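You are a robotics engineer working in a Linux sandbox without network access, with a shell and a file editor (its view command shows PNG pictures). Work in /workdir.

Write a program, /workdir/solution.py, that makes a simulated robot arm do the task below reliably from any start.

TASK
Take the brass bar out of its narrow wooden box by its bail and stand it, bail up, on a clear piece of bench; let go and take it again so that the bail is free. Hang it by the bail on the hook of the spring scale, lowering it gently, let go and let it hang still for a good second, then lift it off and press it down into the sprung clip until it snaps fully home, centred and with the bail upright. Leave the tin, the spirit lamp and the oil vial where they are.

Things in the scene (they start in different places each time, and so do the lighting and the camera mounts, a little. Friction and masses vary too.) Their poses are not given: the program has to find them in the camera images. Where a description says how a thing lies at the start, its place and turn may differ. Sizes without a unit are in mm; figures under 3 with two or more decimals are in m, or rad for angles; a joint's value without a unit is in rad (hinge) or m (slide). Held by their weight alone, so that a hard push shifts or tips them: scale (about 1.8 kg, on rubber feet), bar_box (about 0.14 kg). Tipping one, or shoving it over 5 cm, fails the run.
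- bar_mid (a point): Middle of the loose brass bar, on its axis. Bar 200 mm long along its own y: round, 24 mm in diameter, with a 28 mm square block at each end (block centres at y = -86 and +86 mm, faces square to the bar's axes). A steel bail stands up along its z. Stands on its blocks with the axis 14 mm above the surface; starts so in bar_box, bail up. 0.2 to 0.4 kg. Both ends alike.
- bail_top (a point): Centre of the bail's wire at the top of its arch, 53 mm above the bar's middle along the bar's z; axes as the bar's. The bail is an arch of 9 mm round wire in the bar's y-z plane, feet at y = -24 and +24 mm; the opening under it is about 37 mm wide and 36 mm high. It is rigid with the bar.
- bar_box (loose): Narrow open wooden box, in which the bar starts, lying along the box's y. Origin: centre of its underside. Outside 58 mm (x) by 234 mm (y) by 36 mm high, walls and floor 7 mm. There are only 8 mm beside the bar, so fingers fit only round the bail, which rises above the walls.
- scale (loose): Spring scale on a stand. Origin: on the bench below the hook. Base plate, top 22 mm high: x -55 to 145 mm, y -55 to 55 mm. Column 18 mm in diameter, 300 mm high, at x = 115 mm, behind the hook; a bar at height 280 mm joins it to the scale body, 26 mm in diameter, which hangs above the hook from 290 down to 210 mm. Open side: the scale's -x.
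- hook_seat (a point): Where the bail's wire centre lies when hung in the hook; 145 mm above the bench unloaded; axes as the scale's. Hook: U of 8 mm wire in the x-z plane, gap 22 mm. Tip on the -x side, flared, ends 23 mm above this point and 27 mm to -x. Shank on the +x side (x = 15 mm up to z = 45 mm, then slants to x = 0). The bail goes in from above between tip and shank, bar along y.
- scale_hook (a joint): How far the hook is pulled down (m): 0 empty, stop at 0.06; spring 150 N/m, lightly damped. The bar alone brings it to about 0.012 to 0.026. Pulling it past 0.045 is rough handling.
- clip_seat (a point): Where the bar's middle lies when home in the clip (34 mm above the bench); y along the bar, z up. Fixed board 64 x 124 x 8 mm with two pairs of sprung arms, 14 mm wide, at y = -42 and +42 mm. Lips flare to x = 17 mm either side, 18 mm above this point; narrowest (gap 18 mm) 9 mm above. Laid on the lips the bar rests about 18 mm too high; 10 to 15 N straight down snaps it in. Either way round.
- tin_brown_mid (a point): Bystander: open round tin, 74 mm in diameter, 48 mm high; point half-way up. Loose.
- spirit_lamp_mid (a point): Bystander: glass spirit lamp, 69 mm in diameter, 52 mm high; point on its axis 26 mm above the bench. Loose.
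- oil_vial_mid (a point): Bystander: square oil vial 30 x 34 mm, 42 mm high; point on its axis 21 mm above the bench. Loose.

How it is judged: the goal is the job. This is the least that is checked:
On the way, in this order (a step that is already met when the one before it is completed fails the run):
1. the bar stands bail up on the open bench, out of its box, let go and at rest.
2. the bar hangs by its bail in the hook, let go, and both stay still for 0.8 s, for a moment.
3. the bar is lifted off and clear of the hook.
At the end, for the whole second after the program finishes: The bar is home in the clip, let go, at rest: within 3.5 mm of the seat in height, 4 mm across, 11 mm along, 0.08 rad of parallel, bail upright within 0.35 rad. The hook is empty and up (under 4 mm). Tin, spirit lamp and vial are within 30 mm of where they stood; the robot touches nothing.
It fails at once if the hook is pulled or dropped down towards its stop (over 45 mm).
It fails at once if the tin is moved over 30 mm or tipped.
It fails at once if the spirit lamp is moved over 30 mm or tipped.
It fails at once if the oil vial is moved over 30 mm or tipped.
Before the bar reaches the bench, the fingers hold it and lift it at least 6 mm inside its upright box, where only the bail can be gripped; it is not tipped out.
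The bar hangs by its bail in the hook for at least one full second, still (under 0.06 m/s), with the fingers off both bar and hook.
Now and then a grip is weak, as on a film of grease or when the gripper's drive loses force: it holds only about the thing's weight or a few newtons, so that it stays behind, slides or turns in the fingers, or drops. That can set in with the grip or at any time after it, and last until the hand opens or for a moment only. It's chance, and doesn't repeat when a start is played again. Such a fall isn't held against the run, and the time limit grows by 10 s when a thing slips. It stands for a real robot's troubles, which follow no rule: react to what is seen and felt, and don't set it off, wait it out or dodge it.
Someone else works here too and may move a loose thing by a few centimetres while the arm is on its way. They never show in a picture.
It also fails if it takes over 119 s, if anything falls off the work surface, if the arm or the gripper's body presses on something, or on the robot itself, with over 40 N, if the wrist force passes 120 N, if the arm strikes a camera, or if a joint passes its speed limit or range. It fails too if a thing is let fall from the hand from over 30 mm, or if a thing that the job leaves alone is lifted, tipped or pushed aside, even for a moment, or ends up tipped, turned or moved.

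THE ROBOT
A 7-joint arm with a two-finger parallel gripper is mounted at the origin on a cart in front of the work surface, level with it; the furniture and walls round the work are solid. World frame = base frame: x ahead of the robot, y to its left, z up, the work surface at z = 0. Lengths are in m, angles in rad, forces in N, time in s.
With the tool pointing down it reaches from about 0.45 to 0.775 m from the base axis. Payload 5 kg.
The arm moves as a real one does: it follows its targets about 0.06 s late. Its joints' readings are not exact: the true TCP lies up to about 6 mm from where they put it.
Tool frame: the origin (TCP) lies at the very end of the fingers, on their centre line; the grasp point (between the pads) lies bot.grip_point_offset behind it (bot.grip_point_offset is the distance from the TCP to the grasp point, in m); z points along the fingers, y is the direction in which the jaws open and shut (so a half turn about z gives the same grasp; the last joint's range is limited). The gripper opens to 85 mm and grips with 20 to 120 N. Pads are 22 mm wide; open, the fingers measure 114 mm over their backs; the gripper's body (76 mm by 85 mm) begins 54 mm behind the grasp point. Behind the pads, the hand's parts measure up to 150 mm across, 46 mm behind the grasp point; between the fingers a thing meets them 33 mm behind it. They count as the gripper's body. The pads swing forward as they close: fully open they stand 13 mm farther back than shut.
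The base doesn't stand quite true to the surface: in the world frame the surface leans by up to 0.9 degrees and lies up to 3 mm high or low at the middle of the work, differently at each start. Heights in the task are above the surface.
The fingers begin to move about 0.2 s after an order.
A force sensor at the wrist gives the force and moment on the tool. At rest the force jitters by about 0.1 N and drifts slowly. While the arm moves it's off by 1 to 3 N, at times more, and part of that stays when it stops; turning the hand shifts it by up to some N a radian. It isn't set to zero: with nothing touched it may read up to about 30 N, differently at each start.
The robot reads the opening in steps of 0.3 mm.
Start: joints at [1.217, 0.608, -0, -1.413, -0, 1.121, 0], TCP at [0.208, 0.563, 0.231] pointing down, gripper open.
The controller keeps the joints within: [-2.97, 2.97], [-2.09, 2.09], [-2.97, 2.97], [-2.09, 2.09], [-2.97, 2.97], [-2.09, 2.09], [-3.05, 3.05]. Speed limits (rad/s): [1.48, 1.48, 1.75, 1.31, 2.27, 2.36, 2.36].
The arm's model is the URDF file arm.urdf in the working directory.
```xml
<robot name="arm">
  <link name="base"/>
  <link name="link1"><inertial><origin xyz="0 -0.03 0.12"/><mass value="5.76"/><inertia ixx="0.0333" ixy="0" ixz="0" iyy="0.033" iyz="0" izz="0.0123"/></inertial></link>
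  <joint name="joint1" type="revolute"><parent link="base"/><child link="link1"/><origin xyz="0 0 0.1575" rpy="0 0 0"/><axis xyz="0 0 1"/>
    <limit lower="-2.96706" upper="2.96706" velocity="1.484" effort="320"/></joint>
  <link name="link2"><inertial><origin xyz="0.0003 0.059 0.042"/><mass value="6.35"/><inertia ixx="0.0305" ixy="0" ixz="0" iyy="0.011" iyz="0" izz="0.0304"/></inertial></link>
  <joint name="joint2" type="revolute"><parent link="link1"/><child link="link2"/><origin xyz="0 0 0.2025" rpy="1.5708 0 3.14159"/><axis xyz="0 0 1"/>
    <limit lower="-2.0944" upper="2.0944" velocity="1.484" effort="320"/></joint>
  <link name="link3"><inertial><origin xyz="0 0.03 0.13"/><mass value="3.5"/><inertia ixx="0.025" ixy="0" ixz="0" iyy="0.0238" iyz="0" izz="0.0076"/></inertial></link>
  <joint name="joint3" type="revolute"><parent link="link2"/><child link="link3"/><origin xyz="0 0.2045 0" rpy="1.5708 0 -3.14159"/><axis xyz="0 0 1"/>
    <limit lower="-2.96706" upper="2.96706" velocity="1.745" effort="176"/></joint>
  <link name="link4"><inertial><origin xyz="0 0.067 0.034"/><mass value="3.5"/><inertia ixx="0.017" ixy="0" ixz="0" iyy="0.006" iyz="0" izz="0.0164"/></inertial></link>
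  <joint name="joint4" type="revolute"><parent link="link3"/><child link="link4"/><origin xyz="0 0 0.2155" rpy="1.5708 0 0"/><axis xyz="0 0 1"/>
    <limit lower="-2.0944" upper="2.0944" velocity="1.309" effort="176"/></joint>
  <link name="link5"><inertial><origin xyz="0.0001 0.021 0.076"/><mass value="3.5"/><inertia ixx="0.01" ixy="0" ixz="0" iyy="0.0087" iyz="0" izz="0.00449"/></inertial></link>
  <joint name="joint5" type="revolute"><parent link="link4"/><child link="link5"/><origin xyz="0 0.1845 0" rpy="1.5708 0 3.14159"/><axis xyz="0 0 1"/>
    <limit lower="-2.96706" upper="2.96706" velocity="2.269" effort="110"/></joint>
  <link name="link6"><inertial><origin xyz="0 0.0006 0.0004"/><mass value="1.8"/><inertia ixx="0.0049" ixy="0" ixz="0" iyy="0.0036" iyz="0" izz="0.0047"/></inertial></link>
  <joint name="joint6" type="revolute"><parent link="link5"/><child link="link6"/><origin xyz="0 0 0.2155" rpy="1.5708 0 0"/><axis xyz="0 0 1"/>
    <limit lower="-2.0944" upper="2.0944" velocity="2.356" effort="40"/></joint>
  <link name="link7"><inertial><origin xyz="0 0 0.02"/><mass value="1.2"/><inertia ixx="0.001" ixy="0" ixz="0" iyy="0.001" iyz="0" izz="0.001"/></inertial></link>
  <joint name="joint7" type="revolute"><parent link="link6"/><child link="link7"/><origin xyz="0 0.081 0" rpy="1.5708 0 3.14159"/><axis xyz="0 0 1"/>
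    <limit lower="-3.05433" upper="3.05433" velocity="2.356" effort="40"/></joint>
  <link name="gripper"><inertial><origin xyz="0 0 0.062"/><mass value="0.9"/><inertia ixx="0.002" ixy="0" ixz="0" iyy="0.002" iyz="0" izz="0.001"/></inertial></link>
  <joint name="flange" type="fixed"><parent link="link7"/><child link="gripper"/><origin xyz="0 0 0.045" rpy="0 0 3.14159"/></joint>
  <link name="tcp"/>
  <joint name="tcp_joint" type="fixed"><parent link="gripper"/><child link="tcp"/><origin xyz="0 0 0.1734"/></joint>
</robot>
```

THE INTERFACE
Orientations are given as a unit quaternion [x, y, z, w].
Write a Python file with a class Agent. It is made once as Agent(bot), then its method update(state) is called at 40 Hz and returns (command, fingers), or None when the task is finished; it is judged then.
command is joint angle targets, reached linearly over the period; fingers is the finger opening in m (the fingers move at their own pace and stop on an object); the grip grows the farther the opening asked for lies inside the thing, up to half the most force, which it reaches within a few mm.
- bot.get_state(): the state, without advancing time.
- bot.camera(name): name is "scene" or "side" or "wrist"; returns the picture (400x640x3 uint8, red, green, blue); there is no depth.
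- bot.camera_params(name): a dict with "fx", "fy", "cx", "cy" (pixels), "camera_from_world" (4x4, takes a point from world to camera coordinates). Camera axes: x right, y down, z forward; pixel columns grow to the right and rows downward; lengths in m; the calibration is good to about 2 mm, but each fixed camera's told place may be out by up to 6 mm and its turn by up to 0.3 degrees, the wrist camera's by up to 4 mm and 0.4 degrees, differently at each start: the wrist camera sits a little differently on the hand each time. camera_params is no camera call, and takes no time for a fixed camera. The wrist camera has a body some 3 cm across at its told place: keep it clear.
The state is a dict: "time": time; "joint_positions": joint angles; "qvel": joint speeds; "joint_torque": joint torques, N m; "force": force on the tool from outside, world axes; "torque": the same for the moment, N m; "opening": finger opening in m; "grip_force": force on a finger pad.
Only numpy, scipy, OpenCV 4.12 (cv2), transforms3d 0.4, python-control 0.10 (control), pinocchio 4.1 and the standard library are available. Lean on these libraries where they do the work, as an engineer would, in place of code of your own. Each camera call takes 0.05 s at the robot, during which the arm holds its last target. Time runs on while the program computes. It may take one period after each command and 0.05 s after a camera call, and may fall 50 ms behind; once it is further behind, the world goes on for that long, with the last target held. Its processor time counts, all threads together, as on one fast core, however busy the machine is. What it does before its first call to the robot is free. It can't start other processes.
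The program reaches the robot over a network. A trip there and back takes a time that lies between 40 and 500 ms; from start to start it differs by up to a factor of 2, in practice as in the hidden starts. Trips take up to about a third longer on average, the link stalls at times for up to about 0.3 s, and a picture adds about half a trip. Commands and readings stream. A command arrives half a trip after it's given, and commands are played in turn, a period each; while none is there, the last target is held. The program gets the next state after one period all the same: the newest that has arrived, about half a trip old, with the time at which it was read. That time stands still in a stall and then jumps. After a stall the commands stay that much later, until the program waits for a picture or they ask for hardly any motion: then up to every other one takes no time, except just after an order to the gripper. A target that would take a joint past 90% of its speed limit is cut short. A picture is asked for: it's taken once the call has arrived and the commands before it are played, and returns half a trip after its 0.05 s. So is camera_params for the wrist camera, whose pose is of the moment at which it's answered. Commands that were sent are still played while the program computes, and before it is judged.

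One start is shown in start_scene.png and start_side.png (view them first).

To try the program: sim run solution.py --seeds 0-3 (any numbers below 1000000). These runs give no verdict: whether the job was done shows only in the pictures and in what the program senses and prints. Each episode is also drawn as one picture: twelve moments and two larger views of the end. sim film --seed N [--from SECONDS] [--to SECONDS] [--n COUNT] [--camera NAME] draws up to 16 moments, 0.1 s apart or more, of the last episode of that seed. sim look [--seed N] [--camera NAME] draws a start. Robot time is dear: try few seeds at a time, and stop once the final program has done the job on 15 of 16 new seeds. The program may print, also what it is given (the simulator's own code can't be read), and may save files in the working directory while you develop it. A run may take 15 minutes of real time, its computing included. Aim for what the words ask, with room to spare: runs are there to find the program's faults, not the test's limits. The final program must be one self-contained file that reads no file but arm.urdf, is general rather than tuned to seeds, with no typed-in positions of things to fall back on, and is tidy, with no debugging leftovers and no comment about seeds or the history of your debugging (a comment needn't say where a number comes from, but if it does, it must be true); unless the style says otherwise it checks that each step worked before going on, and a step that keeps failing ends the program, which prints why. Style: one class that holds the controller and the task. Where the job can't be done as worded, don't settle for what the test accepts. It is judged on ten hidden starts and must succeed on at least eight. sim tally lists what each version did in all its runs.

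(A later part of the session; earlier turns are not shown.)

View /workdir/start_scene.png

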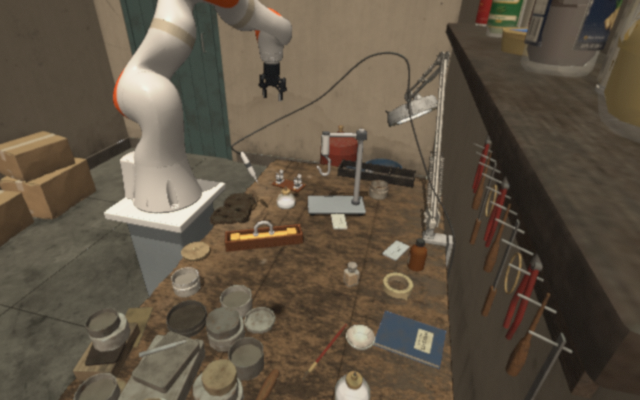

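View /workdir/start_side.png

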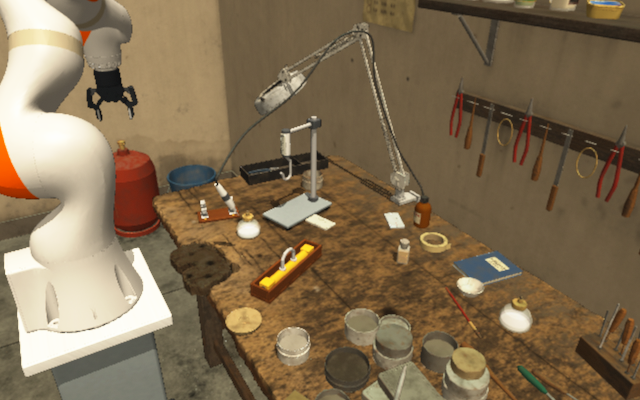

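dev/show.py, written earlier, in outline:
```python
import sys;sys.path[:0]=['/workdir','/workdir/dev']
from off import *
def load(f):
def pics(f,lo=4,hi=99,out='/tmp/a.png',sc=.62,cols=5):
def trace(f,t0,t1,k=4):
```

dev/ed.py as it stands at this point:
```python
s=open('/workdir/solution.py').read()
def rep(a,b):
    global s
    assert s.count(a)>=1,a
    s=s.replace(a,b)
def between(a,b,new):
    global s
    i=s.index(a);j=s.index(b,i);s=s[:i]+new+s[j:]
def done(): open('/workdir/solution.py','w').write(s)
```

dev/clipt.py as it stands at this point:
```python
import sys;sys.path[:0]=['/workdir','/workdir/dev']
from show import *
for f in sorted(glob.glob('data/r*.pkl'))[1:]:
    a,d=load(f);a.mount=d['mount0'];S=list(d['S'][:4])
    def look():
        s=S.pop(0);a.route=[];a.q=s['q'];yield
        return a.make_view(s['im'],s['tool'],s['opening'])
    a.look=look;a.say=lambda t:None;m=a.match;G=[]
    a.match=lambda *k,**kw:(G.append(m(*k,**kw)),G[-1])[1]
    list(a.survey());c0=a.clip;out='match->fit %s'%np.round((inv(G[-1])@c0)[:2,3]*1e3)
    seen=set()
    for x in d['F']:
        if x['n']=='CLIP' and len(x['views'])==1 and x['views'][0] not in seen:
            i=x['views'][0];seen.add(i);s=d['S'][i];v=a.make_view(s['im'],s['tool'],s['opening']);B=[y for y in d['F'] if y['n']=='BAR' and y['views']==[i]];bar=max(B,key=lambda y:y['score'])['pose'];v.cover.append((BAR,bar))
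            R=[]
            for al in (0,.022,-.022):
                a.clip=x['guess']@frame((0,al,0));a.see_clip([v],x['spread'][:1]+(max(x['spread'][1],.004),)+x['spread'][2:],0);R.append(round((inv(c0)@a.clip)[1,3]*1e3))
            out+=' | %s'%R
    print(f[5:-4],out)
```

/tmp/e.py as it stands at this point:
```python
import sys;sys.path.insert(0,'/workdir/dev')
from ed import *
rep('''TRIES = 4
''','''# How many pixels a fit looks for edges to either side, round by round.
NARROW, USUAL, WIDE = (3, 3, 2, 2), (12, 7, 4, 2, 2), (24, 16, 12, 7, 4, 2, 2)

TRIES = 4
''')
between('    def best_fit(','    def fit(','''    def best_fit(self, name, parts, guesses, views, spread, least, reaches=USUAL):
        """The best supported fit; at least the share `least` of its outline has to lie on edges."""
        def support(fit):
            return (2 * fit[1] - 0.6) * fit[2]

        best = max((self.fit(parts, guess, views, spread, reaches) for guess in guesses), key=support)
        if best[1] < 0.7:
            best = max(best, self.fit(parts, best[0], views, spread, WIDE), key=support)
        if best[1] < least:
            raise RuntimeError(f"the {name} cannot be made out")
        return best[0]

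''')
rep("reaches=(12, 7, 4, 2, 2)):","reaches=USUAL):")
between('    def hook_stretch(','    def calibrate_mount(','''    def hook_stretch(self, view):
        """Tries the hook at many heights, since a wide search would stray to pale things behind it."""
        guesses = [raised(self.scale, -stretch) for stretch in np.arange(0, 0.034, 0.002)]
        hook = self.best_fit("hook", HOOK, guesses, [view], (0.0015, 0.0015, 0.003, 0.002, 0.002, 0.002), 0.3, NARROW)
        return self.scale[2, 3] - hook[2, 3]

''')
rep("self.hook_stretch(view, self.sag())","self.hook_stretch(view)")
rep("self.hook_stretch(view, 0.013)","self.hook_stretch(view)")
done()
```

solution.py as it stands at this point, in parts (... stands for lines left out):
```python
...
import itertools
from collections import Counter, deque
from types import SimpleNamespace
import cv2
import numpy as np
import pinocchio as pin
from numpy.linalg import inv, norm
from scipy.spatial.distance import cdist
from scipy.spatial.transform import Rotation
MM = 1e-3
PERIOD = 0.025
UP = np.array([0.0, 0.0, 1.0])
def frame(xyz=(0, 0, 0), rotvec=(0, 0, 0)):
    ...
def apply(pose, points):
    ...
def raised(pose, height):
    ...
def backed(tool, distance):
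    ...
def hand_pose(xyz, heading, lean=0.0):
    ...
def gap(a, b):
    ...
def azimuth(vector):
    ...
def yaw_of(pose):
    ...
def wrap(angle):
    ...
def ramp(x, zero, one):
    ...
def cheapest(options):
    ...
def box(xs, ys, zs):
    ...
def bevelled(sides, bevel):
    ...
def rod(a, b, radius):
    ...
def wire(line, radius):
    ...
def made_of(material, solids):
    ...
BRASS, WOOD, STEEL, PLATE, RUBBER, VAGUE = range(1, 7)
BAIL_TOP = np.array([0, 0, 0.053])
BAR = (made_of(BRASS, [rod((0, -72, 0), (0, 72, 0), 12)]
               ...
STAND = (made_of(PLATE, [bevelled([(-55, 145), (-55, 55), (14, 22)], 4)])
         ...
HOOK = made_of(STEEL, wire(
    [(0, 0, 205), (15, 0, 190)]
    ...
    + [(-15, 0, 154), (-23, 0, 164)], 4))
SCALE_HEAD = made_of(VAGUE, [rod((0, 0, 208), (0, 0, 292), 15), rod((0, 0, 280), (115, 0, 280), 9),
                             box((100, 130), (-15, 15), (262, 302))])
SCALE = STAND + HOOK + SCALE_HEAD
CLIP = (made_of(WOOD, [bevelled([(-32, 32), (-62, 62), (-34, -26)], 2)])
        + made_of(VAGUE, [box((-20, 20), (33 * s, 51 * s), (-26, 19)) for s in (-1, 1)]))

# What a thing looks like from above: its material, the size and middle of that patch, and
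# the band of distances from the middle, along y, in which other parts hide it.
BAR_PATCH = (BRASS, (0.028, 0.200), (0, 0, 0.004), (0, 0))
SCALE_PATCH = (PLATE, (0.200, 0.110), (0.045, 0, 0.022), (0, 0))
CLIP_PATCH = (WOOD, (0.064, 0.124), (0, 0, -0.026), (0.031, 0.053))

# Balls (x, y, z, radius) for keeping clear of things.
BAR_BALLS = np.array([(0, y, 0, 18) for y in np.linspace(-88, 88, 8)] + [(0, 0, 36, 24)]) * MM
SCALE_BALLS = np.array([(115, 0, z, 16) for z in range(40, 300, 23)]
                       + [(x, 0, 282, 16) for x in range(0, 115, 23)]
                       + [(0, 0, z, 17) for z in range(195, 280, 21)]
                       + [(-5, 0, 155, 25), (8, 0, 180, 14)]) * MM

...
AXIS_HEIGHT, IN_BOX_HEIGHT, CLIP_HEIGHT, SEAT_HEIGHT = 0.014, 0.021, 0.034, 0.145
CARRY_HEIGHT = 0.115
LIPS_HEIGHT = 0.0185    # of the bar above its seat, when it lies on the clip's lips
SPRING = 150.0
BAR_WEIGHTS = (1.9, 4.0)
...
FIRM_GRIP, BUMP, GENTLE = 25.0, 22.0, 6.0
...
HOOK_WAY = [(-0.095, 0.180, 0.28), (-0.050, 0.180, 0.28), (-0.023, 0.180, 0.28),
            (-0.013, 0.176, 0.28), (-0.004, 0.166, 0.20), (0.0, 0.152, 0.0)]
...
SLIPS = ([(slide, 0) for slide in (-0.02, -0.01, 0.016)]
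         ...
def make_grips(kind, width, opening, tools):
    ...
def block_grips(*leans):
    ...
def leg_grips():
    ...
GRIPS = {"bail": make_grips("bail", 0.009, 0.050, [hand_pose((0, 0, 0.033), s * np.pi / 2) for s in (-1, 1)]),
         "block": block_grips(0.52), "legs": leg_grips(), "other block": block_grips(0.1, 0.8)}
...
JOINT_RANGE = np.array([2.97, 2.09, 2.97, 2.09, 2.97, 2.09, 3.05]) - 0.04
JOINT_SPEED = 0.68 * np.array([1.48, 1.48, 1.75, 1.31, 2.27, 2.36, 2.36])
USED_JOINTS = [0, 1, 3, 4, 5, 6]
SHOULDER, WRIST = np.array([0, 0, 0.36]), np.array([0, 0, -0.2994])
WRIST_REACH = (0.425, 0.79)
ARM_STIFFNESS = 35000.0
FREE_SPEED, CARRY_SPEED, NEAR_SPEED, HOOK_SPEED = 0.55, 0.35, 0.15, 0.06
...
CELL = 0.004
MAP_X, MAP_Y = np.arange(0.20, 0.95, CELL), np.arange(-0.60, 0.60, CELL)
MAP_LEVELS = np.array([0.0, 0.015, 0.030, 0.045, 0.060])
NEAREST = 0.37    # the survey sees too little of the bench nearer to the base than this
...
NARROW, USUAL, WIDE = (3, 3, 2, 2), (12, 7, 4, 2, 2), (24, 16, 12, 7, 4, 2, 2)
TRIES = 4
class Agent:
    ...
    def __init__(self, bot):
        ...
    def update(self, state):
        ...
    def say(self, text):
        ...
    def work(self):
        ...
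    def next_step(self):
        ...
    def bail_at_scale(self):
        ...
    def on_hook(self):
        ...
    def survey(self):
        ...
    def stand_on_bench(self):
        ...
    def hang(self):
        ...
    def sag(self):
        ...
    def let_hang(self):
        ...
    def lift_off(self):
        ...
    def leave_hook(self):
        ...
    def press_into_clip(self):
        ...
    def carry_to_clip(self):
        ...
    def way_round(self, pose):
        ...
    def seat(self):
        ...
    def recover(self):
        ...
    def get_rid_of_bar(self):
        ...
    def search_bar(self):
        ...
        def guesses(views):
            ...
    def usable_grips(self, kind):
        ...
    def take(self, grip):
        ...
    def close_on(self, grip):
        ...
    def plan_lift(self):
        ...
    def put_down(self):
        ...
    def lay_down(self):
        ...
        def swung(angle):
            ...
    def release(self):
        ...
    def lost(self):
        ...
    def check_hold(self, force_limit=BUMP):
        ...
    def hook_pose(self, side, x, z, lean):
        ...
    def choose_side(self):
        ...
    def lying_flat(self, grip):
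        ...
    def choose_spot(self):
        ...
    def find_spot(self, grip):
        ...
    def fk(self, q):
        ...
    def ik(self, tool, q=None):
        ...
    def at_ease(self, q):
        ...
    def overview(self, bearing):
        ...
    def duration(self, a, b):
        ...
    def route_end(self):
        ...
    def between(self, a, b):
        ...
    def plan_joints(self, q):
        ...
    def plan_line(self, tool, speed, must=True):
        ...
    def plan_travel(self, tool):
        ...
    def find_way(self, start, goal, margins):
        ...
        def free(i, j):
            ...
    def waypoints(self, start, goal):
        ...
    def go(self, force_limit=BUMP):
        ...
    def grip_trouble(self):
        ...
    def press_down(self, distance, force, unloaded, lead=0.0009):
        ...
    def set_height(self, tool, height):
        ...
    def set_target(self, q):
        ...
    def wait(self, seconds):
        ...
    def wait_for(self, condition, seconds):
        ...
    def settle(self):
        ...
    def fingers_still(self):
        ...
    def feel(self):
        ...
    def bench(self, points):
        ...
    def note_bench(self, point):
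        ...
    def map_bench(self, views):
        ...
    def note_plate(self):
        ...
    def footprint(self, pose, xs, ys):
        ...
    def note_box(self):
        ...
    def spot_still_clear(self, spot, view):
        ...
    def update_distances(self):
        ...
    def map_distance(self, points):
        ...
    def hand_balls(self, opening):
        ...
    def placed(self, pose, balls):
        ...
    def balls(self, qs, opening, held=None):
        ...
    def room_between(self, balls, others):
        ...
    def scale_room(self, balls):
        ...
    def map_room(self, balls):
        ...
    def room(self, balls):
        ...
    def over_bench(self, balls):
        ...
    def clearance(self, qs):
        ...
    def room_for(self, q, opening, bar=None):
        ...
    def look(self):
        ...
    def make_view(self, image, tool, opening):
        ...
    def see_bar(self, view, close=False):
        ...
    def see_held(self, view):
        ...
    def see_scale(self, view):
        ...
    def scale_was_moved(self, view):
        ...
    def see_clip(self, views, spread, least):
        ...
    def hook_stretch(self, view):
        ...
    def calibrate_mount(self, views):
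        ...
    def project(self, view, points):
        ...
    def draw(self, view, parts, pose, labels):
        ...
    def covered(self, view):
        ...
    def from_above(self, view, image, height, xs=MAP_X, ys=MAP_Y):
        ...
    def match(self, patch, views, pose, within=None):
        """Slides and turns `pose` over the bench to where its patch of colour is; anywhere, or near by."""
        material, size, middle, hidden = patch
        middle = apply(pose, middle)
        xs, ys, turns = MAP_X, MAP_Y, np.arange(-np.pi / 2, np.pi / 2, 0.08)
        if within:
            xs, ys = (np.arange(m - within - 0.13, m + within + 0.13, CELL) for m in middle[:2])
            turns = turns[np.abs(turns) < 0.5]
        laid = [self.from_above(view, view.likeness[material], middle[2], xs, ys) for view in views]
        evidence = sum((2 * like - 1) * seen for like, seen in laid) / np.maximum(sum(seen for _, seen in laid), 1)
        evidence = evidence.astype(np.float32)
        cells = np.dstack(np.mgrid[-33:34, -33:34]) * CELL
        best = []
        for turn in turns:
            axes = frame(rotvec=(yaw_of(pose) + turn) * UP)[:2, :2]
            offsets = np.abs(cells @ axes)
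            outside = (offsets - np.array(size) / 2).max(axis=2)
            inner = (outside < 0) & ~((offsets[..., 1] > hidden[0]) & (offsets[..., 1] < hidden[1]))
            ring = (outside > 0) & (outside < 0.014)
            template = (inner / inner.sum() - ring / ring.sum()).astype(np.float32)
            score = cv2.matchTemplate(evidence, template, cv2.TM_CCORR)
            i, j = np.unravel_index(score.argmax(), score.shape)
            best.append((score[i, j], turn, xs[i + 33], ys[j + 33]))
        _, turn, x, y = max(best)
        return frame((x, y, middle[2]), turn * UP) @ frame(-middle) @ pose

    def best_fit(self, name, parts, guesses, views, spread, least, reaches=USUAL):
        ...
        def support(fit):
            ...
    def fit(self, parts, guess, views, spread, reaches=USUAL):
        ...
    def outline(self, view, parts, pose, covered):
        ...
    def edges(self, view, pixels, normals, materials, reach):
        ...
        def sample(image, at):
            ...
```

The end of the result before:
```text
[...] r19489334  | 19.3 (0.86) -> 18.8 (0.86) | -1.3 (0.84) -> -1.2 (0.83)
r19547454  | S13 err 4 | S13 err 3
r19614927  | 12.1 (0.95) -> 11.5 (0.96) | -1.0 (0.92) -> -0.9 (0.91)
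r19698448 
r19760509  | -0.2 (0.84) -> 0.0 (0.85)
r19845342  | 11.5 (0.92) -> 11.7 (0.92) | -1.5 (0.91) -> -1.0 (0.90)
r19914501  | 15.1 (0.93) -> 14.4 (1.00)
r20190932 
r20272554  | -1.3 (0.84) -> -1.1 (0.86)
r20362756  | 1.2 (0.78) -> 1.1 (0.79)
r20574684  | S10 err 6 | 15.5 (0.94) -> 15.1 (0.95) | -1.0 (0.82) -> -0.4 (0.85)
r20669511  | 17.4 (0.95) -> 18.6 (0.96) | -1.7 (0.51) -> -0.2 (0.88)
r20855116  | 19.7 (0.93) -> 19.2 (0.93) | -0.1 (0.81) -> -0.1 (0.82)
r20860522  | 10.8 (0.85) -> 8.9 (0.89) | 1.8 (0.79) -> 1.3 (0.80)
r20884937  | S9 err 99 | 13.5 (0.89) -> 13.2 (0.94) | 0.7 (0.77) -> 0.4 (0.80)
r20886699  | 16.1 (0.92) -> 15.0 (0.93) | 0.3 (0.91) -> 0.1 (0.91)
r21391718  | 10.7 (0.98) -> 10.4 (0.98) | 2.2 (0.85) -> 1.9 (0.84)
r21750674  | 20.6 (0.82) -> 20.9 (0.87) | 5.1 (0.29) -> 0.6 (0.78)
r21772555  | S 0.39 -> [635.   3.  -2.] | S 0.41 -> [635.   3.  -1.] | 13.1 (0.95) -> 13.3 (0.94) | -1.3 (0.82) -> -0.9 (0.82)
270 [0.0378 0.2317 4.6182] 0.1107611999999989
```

```bash
cd /workdir && cat > dev/sct.py <<'E'
import sys;sys.path[:0]=['/workdir','/workdir/dev']
from show import *
cv2.setNumThreads(0);rng=np.random.default_rng(0);E=[];M=[];o=[]
for f in sorted(glob.glob('data/r*.pkl'))[5:]:
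    a,d=load(f);a.note_plate=lambda:None;n=0;out=''
    for i,s in enumerate(d['S']):
        F=[x for x in d['F'] if x['n']=='SCALE' and x['views']==[i]];B=[y for y in d['F'] if y['n']=='BAR' and y['views']==[i]]
        if len(F)<2 or not B or n>0: continue
        x=max(F,key=lambda x:x['score'])
        if x['score']<.6: continue
        n+=1;v=a.make_view(s['im'],s['tool'],s['opening']);v.cover.append((BAR,max(B,key=lambda y:y['score'])['pose']));ms=[];es=[]
        for k in range(8):
            ang=k*np.pi/4;a.scale=x['pose']@frame((.03*np.cos(ang),.03*np.sin(ang),0),rng.normal(0,.05)*UP)
            m=a.match(SCALE_PATCH,[v],a.scale,within=.07);ms.append(round((inv(x['pose'])@m)[0,3]*1e3))
            try: a.see_scale(v);e=gap(a.scale,x['pose'])[0]*1e3
            except RuntimeError: e=99
            E.append(e);es.append(round(e))
        print(f[5:-4],i,ms,es)
        if max(es)>5:
            l,se=a.from_above(v,v.likeness[PLATE],.022);e=((2*l-1)*se*127+128).astype('u1');e=cv2.cvtColor(e,cv2.COLOR_GRAY2RGB);fp=a.footprint(x['pose'],(-.055,.145),(-.055,.055)).astype('u1');e[(fp-cv2.erode(fp,None))>0]=(255,0,0)
            o.append(np.hstack([s['im'],cv2.resize(e,(640,400),interpolation=0)]))
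print(np.mean(np.array(E)>3))
if o:save('/tmp/a.png',np.vstack(o[:4]))
E
python dev/sct.py
```

View /tmp/a.png

```text
r19134712 9 [-8, -2, -1, -3, -1, -12, -5, -11] [0, 0, 0, 0, 0, 0, 0, 0]
r19134874 13 [-2, -5, -12, -4, -2, -19, -5, -13] [0, 0, 0, 0, 0, 0, 0, 0]
r19136432 9 [-2, -6, -4, -5, -2, -5, -4, -3] [0, 0, 0, 0, 0, 0, 0, 0]
r19139271 9 [-9, -4, -10, -7, -5, -7, -2, -1] [0, 0, 0, 0, 0, 0, 0, 0]
r19489334 13 [-2, -5, -3, -3, -10, -3, -6, -1] [0, 0, 0, 0, 0, 0, 0, 0]
r19547454 13 [-6, -2, -4, -8, -6, -14, -4, -5] [1, 2, 2, 2, 2, 4, 0, 2]
r19614927 13 [-2, -3, -4, -5, -2, -5, -4, -3] [0, 0, 0, 0, 0, 0, 0, 0]
r19698448 10 [-2, -2, -12, -3, -1, -2, -5, -8] [0, 0, 4, 0, 0, 0, 0, 0]
r19760509 9 [-4, -2, -6, -3, -2, -3, -13, -8] [0, 0, 0, 0, 0, 0, 0, 0]
r19845342 9 [-7, -11, -3, -8, -5, -5, -5, -4] [1, 1, 1, 0, 1, 1, 1, 1]
r19914501 9 [-2, -21, -20, -3, -2, -8, -16, -6] [0, 2, 0, 0, 0, 0, 0, 0]
r20190932 10 [-2, -2, -8, -4, -1, -2, -4, -13] [0, 0, 0, 0, 0, 0, 0, 1]
r20272554 9 [-14, -13, -15, -15, -2, -4, -14, -1] [0, 0, 0, 0, 0, 0, 0, 0]
r20362756 9 [-7, -6, -3, -5, -6, -2, -10, -1] [0, 0, 0, 0, 0, 0, 0, 0]
r20574684 10 [-2, -6, -12, -7, -2, -2, -8, -13] [0, 0, 6, 0, 0, 0, 0, 6]
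r20669511 13 [-2, -6, -8, -3, -5, -6, -3, -8] [0, 0, 0, 0, 0, 0, 0, 0]
r20855116 9 [-4, -1, -2, -4, -3, -1, -2, -2] [0, 0, 0, 0, 0, 0, 0, 0]
r20860522 9 [-7, -5, -2, -3, -2, -4, -2, -1] [0, 0, 0, 0, 0, 0, 0, 0]
r20884937 9 [-8, -12, -6, -14, -10, -5, -2, -4] [0, 99, 0, 99, 0, 0, 0, 0]
r20886699 19 [-2, -4, -4, -3, -1, -3, -4, -6] [0, 0, 0, 0, 0, 0, 0, 0]
r21391718 9 [-8, -8, -11, -2, -3, -5, -6, -3] [0, 0, 0, 0, 0, 0, 0, 0]
r21750674 9 [-2, -2, -4, -4, -9, -1, -6, 0] [0, 0, 0, 0, 0, 0, 0, 0]
r21772555 21 [-10, -8, -6, -9, -5, -3, -2, -10] [0, 0, 0, 0, 0, 0, 0, 0]
0.03260869565217391
```

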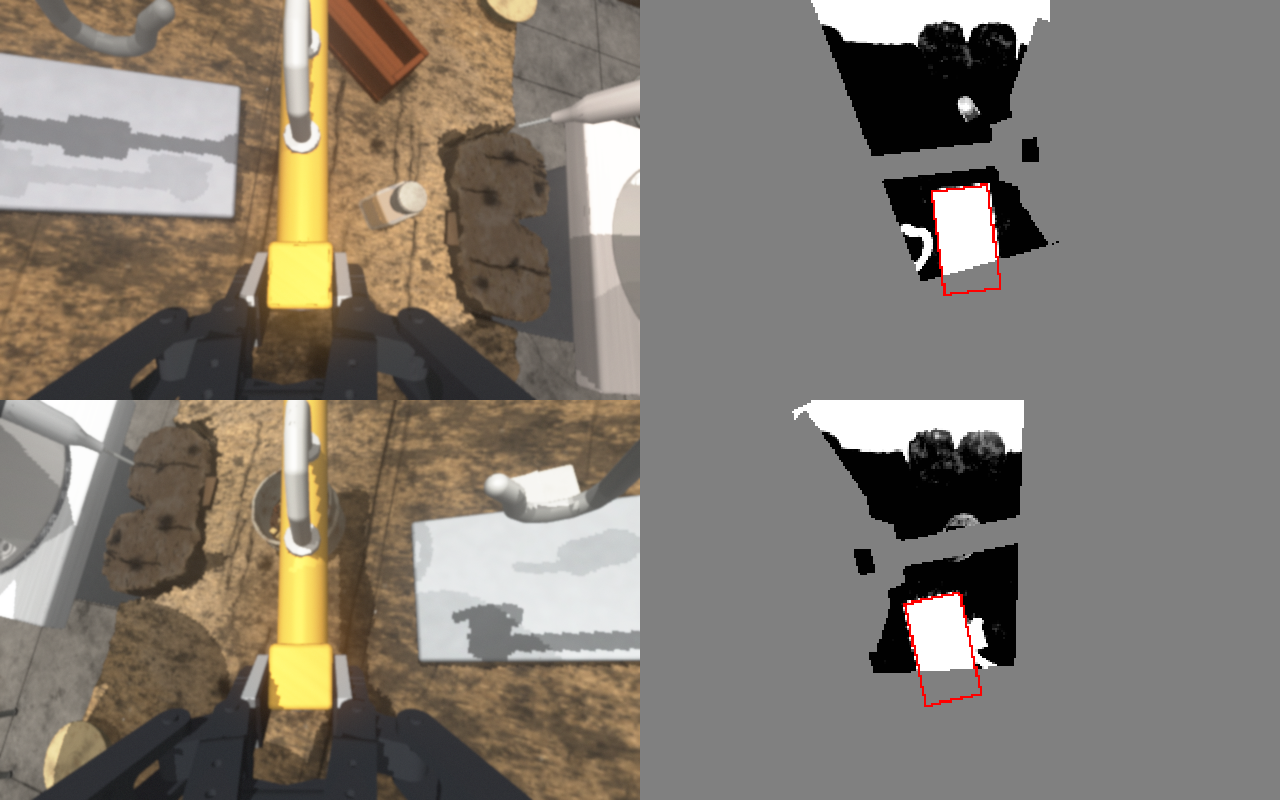

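```bash
cd /workdir && cat > /tmp/e.py <<'E'
import sys;sys.path.insert(0,'/workdir/dev')
from ed import *
rep('''        evidence = sum((2 * like - 1) * seen for like, seen in laid) / np.maximum(sum(seen for _, seen in laid), 1)
        evidence = evidence.astype(np.float32)
''','''        times_seen = sum(seen for _, seen in laid)
        coloured = (sum(like * seen for like, seen in laid) / np.maximum(times_seen, 1)).astype(np.float32)
        # Inside the patch its colour counts for it and any other against; round it, its colour against.
        evidence = np.dstack([2 * coloured - (times_seen > 0), -2 * coloured])
''')
rep('''            template = (inner / inner.sum() - ring / ring.sum()).astype(np.float32)
''','''            template = np.dstack([inner / inner.sum(), ring / ring.sum()]).astype(np.float32)
''')
done()
E
python /tmp/e.py; python dev/sct.py; python dev/clipt.py; cat > dev/bart.py <<'E'
import sys;sys.path[:0]=['/workdir','/workdir/dev']
from show import *
import v46
cv2.setNumThreads(0);rng=np.random.default_rng(0);E={0:[],1:[]};T={0:0,1:0}
for f in sorted(glob.glob('data/r*.pkl'))[5:]:
    a,d=load(f);b=v46.Agent(a.bot);b.focal,b.centre,b.mount=a.focal,a.centre,a.mount
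    V=[a.make_view(s['im'],s['tool'],s['opening']) for s in d['S'][:4]]
    o=[]
    for n,P,Q,z in(('BAR',BAR_PATCH,v46.BAR_PATCH,.021),('SCALE',SCALE_PATCH,v46.SCALE_PATCH,0)):
        o.append(round(gap(a.match(P,V,frame(z*UP)),b.match(Q,V,frame(z*UP)))[0]*1e3))
    for i,s in enumerate(d['S']):
        F=[x for x in d['F'] if x['n']=='BAR' and x['views']==[i] and x['held'] is None]
        if not F: continue
        x=max(F,key=lambda x:x['score']);v=a.make_view(s['im'],s['tool'],s['opening'])
        ang=rng.uniform(0,6.3);g=frame((.03*np.cos(ang),.03*np.sin(ang),0))@x['pose']
        for k,c in enumerate((b,a)):
            c.bar=g;t=time.process_time()
            try:c.see_bar(v);e=gap(c.bar,x['pose'])[0]*1e3
            except RuntimeError:e=99
            E[k].append(e);T[k]+=time.process_time()-t
    print(o,end='')
for k in E:e=np.array(E[k]);print('\n',len(e),(e>4).sum(),(e>90).sum(),np.round(e[(e>4)&(e<90)]),T[k]/len(e))
E
python dev/bart.py
```

```text
r19134712 9 [0, -2, -1, -3, -1, -8, -1, -7] [0, 0, 0, 0, 0, 0, 0, 0]
r19134874 13 [-2, -2, -4, -4, -2, -3, -5, -5] [0, 0, 0, 0, 0, 0, 0, 0]
r19136432 9 [-2, -2, -4, -5, -2, -1, -4, -3] [0, 0, 0, 0, 0, 0, 0, 0]
r19139271 9 [-5, -4, -1, -4, -5, -2, -2, -1] [0, 0, 0, 0, 0, 0, 0, 0]
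r19489334 13 [-2, -5, -3, -3, -2, -3, -2, -1] [0, 0, 0, 0, 0, 0, 0, 0]
r19547454 13 [-2, -2, -4, -4, -2, -10, -4, -1] [2, 2, 2, 2, 2, 4, 0, 2]
r19614927 13 [-2, -3, -4, -1, -2, -5, -4, -3] [0, 0, 0, 0, 0, 0, 0, 0]
r19698448 10 [-2, -2, -3, -3, -1, -2, -5, -4] [0, 0, 0, 0, 0, 0, 0, 0]
r19760509 9 [-4, -2, -6, -3, -2, -3, 0, -8] [0, 0, 0, 0, 0, 0, 0, 0]
r19845342 9 [-7, -7, -3, -4, -5, -5, -1, -4] [1, 1, 1, 0, 1, 1, 1, 1]
r19914501 9 [-2, 0, 0, -3, -2, -4, -4, -2] [0, 0, 0, 0, 0, 0, 0, 0]
r20190932 10 [-2, -2, -4, -4, -1, -2, -4, -9] [0, 0, 0, 0, 0, 0, 0, 0]
r20272554 9 [-3, -5, -3, -3, -2, -4, -2, -1] [0, 0, 0, 0, 0, 0, 0, 0]
r20362756 9 [-7, -2, -3, -5, -2, -2, -1, -1] [0, 0, 0, 0, 0, 0, 0, 0]
r20574684 10 [-2, -2, -4, -3, -2, -2, -4, -5] [0, 0, 0, 0, 0, 0, 0, 0]
r20669511 13 [-2, -2, -4, -3, -5, -2, -3, -4] [0, 0, 0, 0, 0, 0, 0, 0]
r20855116 9 [-4, -1, -2, -4, -3, -1, -2, -2] [0, 0, 0, 0, 0, 0, 0, 0]
r20860522 9 [-3, -5, -2, -3, -2, -4, -2, -1] [0, 0, 0, 0, 0, 0, 0, 0]
r20884937 9 [-4, -8, -6, -1, -6, -5, -2, -4] [0, 0, 0, 0, 0, 0, 0, 0]
r20886699 19 [-2, 0, 0, -3, -1, -3, -4, -3] [0, 0, 0, 0, 0, 0, 0, 0]
r21391718 9 [-4, -5, -3, -2, -3, -5, -2, -3] [0, 0, 0, 0, 0, 0, 0, 0]
r21750674 9 [-2, -2, -1, -4, -5, -1, -3, 0] [0, 0, 0, 0, 0, 0, 0, 0]
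r21772555 21 [-1, -5, -2, -9, -5, -3, -2, -6] [0, 0, 0, 0, 0, 0, 0, 0]
0.005434782608695652
r18825276 match->fit [ 9. -3.] | [1, 1, 1] | [2, 2, 2]
r18834830 match->fit [-1.  3.] | [-2, -2, -2] | [-3, -4, -4]
r18844328 match->fit [-0. -1.] | [-5, -5, -5] | [-6, -6, -5] | [-6, -6, -6] | [-6, -7, -7] | [-6, -7, -7]
r18876452 match->fit [4. 0.] | [1, 2, 2] | [-1, -1, -1] | [-2, -1, -1] | [1, 2, -1]
r19134712 match->fit [-1.  3.] | [-2, -2, -2] | [0, 2, 0]
r19134874 match->fit [0. 0.] | [-2, -2, -2] | [-1, -1, 0]
r19136432 match->fit [4. 0.] | [1, 1, 1] | [2, 3, 2]
r19139271 match->fit [-0. -2.] | [3, 3, 3] | [3, 3, 3]
r19489334 match->fit [ 5. -1.] | [2, 2, 2] | [3, 3, 3]
r19547454 match->fit [1. 3.]
r19614927 match->fit [5. 1.] | [-1, -2, -2] | [-1, -1, -2]
r19698448 match->fit [1. 3.]
r19760509 match->fit [5. 0.] | [1, 1, 0] | [-1, -1, -1]
r19845342 match->fit [-0.  0.] | [0, 1, 0] | [0, 0, 0] | [-1, -1, -1]
r19914501 match->fit [-1. -3.] | [3, 3, 2] | [4, 4, 4]
r20190932 match->fit [1. 3.]
r20272554 match->fit [-1.  0.] | [-6, -6, -6] | [-4, -3, -5]
r20362756 match->fit [-1. -1.] | [3, 3, 3] | [0, 0, 0]
r20574684 match->fit [1. 3.] | [2, 2, 2] | [2, 2, 2] | [2, 2, 2] | [2, 2, 2] | [2, 2, 2]
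r20669511 match->fit [-1.  1.]
r20855116 match->fit [-2. -2.] | [0, 0, 0] | [-2, -2, -2]
r20860522 match->fit [-1. -2.] | [-3, -3, -3] | [-2, -2, -2]
r20884937 match->fit [2. 2.] | [-2, -2, -2] | [-5, -5, -5]
r20886699 match->fit [-2.  2.] | [-3, -3, -3] | [-4, -4, -5]
r21391718 match->fit [3. 3.] | [-5, 25, -5] | [-6, 22, -6]
r21750674 match->fit [-1. -1.] | [0, 0, 0] | [-1, -1, -2]
r21772555 match->fit [ 8. -2.] | [0, 0, 0] | [-1, -2, -1]
[0, 0][0, 0][0, 0][0, 0][0, 0][0, 0][0, 0][0, 0][0, 0][0, 0][0, 0][0, 0][0, 0][0, 0][0, 0][0, 0][0, 0][0, 0][0, 0][0, 0][0, 0][0, 0][0, 0]
 331 28 11 [ 4.  6.  4.  5.  5.  8.  5.  6.  5.  9.  5.  9.  8. 11.  5.  5.  6.] 0.030029551441087595

 331 54 43 [ 6.  4.  4. 10.  9.  8.  7.  9.  8.  7.  4.] 0.03782898494259824
```

```bash
cd /workdir && cat > dev/bart2.py <<'E'
import sys;sys.path[:0]=['/workdir','/workdir/dev']
from show import *
cv2.setNumThreads(0);rng=np.random.default_rng(0);o=[];n=0;bad=[]
for f in sorted(glob.glob('data/r*.pkl'))[5:]:
    a,d=load(f);tt=np.array([l[0]['time'] for l in d['L']])
    for i,s in enumerate(d['S']):
        F=[x for x in d['F'] if x['n']=='BAR' and x['views']==[i] and x['held'] is None]
        if not F: continue
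        x=max(F,key=lambda x:x['score']);v=a.make_view(s['im'],s['tool'],s['opening'])
        ang=rng.uniform(0,6.3);g=frame((.03*np.cos(ang),.03*np.sin(ang),0))@x['pose'];a.bar=g;m=a.match(BAR_PATCH,[v],g,within=.07);n+=1
        try:a.see_bar(v);e=gap(a.bar,x['pose'])[0]*1e3
        except RuntimeError:e=99
        if e>4:
            bad.append(e);print(f[5:-4],i,round(e),np.round((inv(x['pose'])@m)[:3,3]*1e3),np.round(gap(x['pose'],m)[1],2),'z %.0f'%(x['pose'][2,3]*1e3),d['L'][max(np.searchsorted(tt,s['t'])-2,0)][3][:40]);o.append(overlay(a,v,BAR,m))
print(n,len(bad))
o=o[::4][:12];o+=[o[0]*0]*(-len(o)%3);save('/tmp/a.png',cv2.resize(np.vstack([np.hstack(o[i:i+3]) for i in range(0,len(o),3)]),None,fx=.8,fy=.8))
E
python dev/bart2.py
```

View /tmp/a.png

```text
r19134712 5 6 [ 1. -8. -0.] 0.03 z 26 stand_on_bench/take/look
r19134712 13 99 [  1. -99.   3.] 0.03 z 77 let_hang/look
r19134712 14 99 [  0. -78.   3.] 0.05 z 78 let_hang/look
r19134712 15 99 [ -1. -78.   3.] 0.05 z 78 let_hang/look
r19134712 16 99 [   0. -102.    4.] 0.03 z 78 let_hang/look
r19136432 13 99 [ -1. -73.   1.] 0.05 z 74 let_hang/look
r19136432 14 99 [ -1. -96.   1.] 0.03 z 74 let_hang/look
r19139271 13 99 [-1. 74.  2.] 0.03 z 72 let_hang/look
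r19139271 15 99 [ 0. 73.  2.] 0.05 z 72 let_hang/look
r19489334 18 99 [-0. 86.  1.] 0.03 z 65 let_hang/look
r19489334 19 99 [ 1. 89.  1.] 0.05 z 65 let_hang/look
r19489334 20 99 [ 1. 73.  1.] 0.05 z 66 let_hang/look
r19614927 19 99 [  1. -80.  -0.] 0.03 z 77 let_hang/look
r19698448 5 4 [0. 8. 0.] 0.03 z 24 stand_on_bench/take/look
r19698448 9 4 [ 0.  7. -0.] 0.03 z 11 hang/take/look
r19845342 5 10 [ -0. -15.   0.] 0.03 z 24 stand_on_bench/take/look
r19845342 13 99 [  0. -95.   2.] 0.03 z 75 let_hang/look
r19845342 32 9 [ -2. -13.  -0.] 0.03 z 16 press_into_clip/take/look
r19914501 14 99 [  1. -73.  -0.] 0.03 z 71 let_hang/look
r19914501 16 99 [  0. -76.  -1.] 0.03 z 71 let_hang/look
r20190932 8 8 [-1. 13. -0.] 0.03 z 8 hang/take/look
r20362756 12 99 [ -0. -79. -10.] 0.03 z 45 recover/search_bar/look
r20362756 15 7 [-0.  2.  0.] 0.03 z 64 let_hang/look
r20574684 28 99 [ -1. -93.   2.] 0.05 z 70 let_hang/look
r20669511 8 9 [  1. -19.  -3.] 0.03 z 40 stand_on_bench/take/look
r20669511 9 99 [ -2. -87. -12.] 0.05 z 40 stand_on_bench/take/look
r20669511 18 99 [  1. -34.   1.] 0.05 z 70 let_hang/look
r20669511 19 99 [ -1. -76.   3.] 0.05 z 71 let_hang/look
r20669511 20 99 [ -1. -31.   1.] 0.05 z 71 let_hang/look
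r20669511 21 99 [  0. -72.   2.] 0.05 z 70 let_hang/look
r20855116 15 99 [ -0. -72.   1.] 0.05 z 66 let_hang/look
r20855116 16 99 [ -2. -71.   1.] 0.05 z 66 let_hang/look
r20855116 17 99 [ -1. -74.   1.] 0.05 z 66 let_hang/look
r20860522 7 8 [  0. -15.   0.] 0.03 z 12 hang/take/look
r20860522 8 7 [ 1. -5.  0.] 0.03 z 15 hang/take/look
r20860522 13 99 [ -0. -75.   1.] 0.03 z 77 let_hang/look
r20860522 14 99 [  0. -40.   0.] 0.03 z 77 let_hang/look
r20860522 15 99 [  1. -78.   1.] 0.03 z 77 let_hang/look
r20884937 5 99 [ 2. 88.  1.] 0.05 z 20 stand_on_bench/take/look
r20884937 28 99 [ -1. -77.   2.] 0.05 z 74 let_hang/look
r20886699 12 4 [0. 9. 0.] 0.03 z 5 recover/search_bar/look
r20886699 23 99 [  1. -99.   3.] 0.03 z 71 let_hang/look
r20886699 24 99 [ -0. -76.   3.] 0.05 z 71 let_hang/look
r20886699 26 99 [ -1. -87.   3.] 0.05 z 72 let_hang/look
r21391718 14 99 [  0. -78.   1.] 0.03 z 81 let_hang/look
r21391718 16 99 [ -1. -73.   3.] 0.05 z 81 let_hang/look
r21391718 17 99 [ -1. -73.   2.] 0.05 z 81 let_hang/look
r21750674 14 99 [-1. 76.  1.] 0.03 z 68 let_hang/look
r21750674 15 99 [ 2. 98.  1.] 0.05 z 69 let_hang/look
r21750674 16 99 [ 2. 70.  1.] 0.05 z 69 let_hang/look
r21772555 26 99 [  24. -104.   -1.] 0.43 z 71 let_hang/look
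r21772555 27 99 [ 0. 84.  2.] 0.03 z 71 let_hang/look
r21772555 28 99 [ 0. 85.  2.] 0.03 z 71 let_hang/look
r21772555 29 99 [ -2. -93.  -2.] 0.05 z 72 let_hang/look
331 54
```

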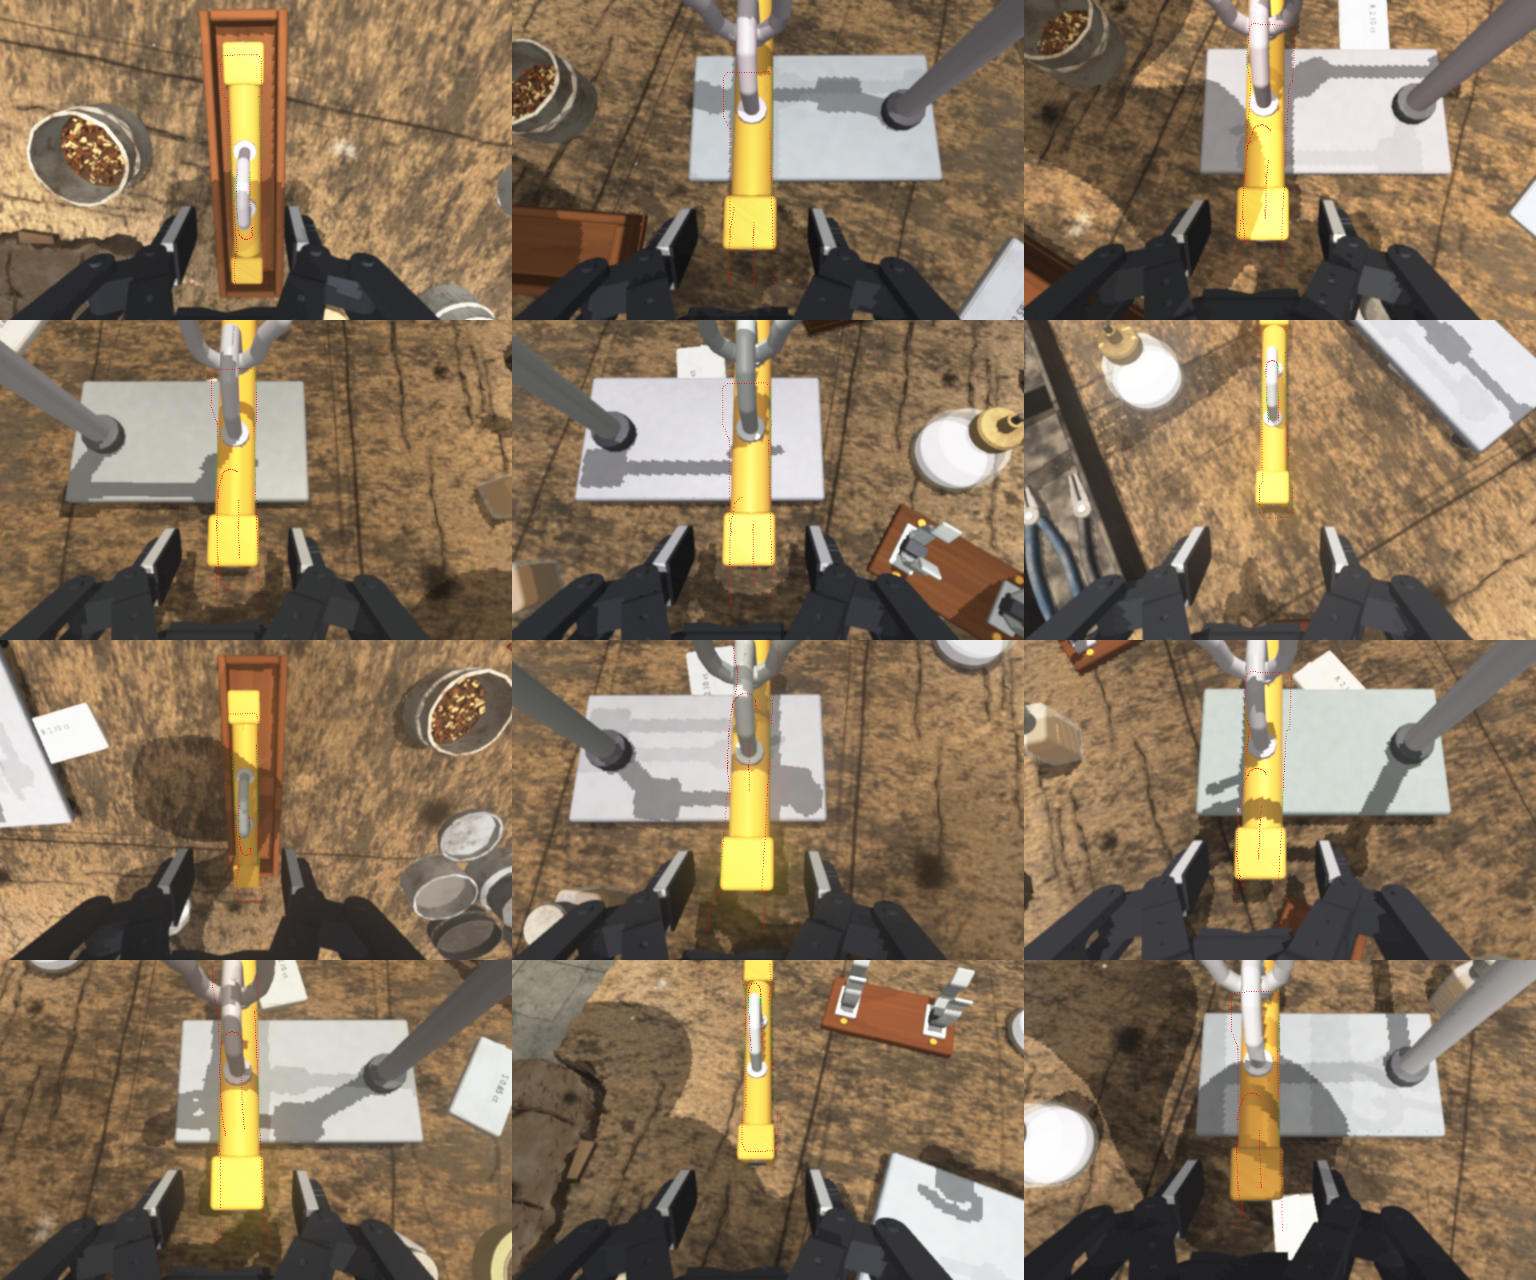

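```bash
cd /workdir && cat > /tmp/e.py <<'E'
import sys;sys.path.insert(0,'/workdir/dev')
from ed import *
between('# What a thing looks like from above','# Balls (x, y','''# What a thing looks like from above: its material, and the size and middle of that patch.
BAR_PATCH = (BRASS, (0.028, 0.200), (0, 0, 0.004))
SCALE_PATCH = (PLATE, (0.200, 0.110), (0.045, 0, 0.022))
CLIP_PATCH = (WOOD, (0.064, 0.124), (0, 0, -0.026))

''')
rep("        material, size, middle, hidden = patch\n","        material, size, middle = patch\n")
between("            offsets = np.abs(cells @ axes)\n","            template =",'''            outside = (np.abs(cells @ axes) - np.array(size) / 2).max(axis=2)
            inner, ring = outside < 0, (outside > 0) & (outside < 0.014)
''')
between("        laid = [self.from_above(view, view.likeness[material]","        cells = np.dstack",'''        # The colour counts for a place inside the patch and against it on a ring round it. Other
        # colours inside count against it, except steel: the bail and the clip's arms stand over the patch.
        evidence, times_seen = 0, 0
        for view in views:
            like = view.likeness[material]
            other = 1 - np.maximum(like, view.likeness[STEEL])
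            laid, seen = self.from_above(view, np.dstack([like - other, -2 * like]), middle[2], xs, ys)
            evidence, times_seen = evidence + laid * seen[..., None], times_seen + seen[..., None]
        evidence = (evidence / np.maximum(times_seen, 1)).astype(np.float32)
''')
rep("if best[1] < 0.7:","if best[1] < 0.8:")
done()
E
python /tmp/e.py; python dev/sct.py | tail -1; python dev/clipt.py | cut -c1-70; python dev/bart2.py;python dev/bart.py
```

```text
0.0
r18825276 match->fit [ 9. -3.] | [1, 1, 1] | [2, 2, 2]
r18834830 match->fit [-1.  3.] | [-2, -2, -2] | [-3, -4, -4]
r18844328 match->fit [-0.  3.] | [-5, -5, -5] | [-5, -6, -5] | [-6, -6
r18876452 match->fit [4. 0.] | [1, 2, 2] | [-1, -1, -1] | [-2, -1, -1]
r19134712 match->fit [-1.  3.] | [-2, -2, -2] | [0, 1, 0]
r19134874 match->fit [0. 0.] | [-2, -2, -2] | [-1, -1, 0]
r19136432 match->fit [4. 0.] | [1, 1, 1] | [2, 3, 2]
r19139271 match->fit [-0. -2.] | [3, 3, 3] | [3, 3, 3]
r19489334 match->fit [ 5. -1.] | [2, 2, 2] | [3, 3, 3]
r19547454 match->fit [1. 3.]
r19614927 match->fit [5. 1.] | [-1, -2, -2] | [-1, -1, -2]
r19698448 match->fit [1. 3.]
r19760509 match->fit [ 1. -0.] | [1, 1, 1] | [0, 0, 0]
r19845342 match->fit [-0.  0.] | [0, 1, 0] | [0, 0, 0] | [-1, -1, -1]
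r19914501 match->fit [-1. -3.] | [2, 3, 2] | [4, 4, 4]
r20190932 match->fit [1. 3.]
r20272554 match->fit [-1. -4.] | [-5, -5, -5] | [-4, -3, -4]
r20362756 match->fit [1. 1.] | [-3, -3, -3] | [-1, 0, 0]
r20574684 match->fit [1. 3.] | [2, 2, 2] | [2, 2, 2] | [2, 2, 2] | [2,
r20669511 match->fit [-1.  1.]
r20855116 match->fit [-2. -2.] | [0, 0, 0] | [-2, -2, -2]
r20860522 match->fit [-1. -2.] | [-3, -3, -3] | [-2, -2, -2]
r20884937 match->fit [-2.  1.] | [-1, -1, -1] | [-4, -4, -4]
r20886699 match->fit [-2.  2.] | [-3, -3, -3] | [-4, -4, -5]
r21391718 match->fit [3. 3.] | [-5, 25, -5] | [-6, 22, -6]
r21750674 match->fit [-1. -1.] | [0, 0, 0] | [-1, -1, -2]
r21772555 match->fit [ 8. -2.] | [0, 0, 0] | [-1, -2, -1]
r19134712 5 6 [ 1. -8. -0.] 0.03 z 26 stand_on_bench/take/look
r19698448 5 4 [0. 8. 0.] 0.03 z 24 stand_on_bench/take/look
r19914501 16 99 [  2. -27.  -0.] 0.05 z 71 let_hang/look
r20362756 12 7 [ 1. -7. -1.] 0.03 z 45 recover/search_bar/look
r20362756 15 7 [-0.  2.  0.] 0.03 z 64 let_hang/look
r20669511 18 99 [  1. -34.   1.] 0.05 z 70 let_hang/look
r20669511 19 99 [  0. -36.   1.] 0.05 z 71 let_hang/look
r20669511 20 99 [ -1. -31.   1.] 0.05 z 71 let_hang/look
r20669511 21 99 [  1. -36.   1.] 0.05 z 70 let_hang/look
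r20860522 8 7 [ 1. -5.  0.] 0.03 z 15 hang/take/look
r20860522 13 99 [  0. -19.   0.] 0.03 z 77 let_hang/look
r20860522 14 99 [  0. -40.   0.] 0.03 z 77 let_hang/look
r20860522 15 99 [  2. -74.   1.] 0.03 z 77 let_hang/look
r20884937 5 99 [-2. 83.  1.] 0.03 z 20 stand_on_bench/take/look
r20886699 12 4 [0. 9. 0.] 0.03 z 5 recover/search_bar/look
r21772555 29 99 [ -9. -87.  -2.] 0.13 z 72 let_hang/look
331 16
[0, 0][0, 0][6, 0][0, 0][0, 0][0, 0][0, 0][0, 0][0, 0][6, 0][0, 0][0, 0][0, 0][0, 0][0, 0][0, 0][0, 0][0, 0][0, 0][4, 0][0, 0][0, 0][0, 0]
 331 28 11 [ 4.  6.  4.  5.  5.  8.  5.  6.  5.  9.  5.  9.  8. 11.  5.  5.  6.] 0.027863874096676677

 331 16 10 [6. 4. 7. 7. 7. 4.] 0.03536108412990931
```

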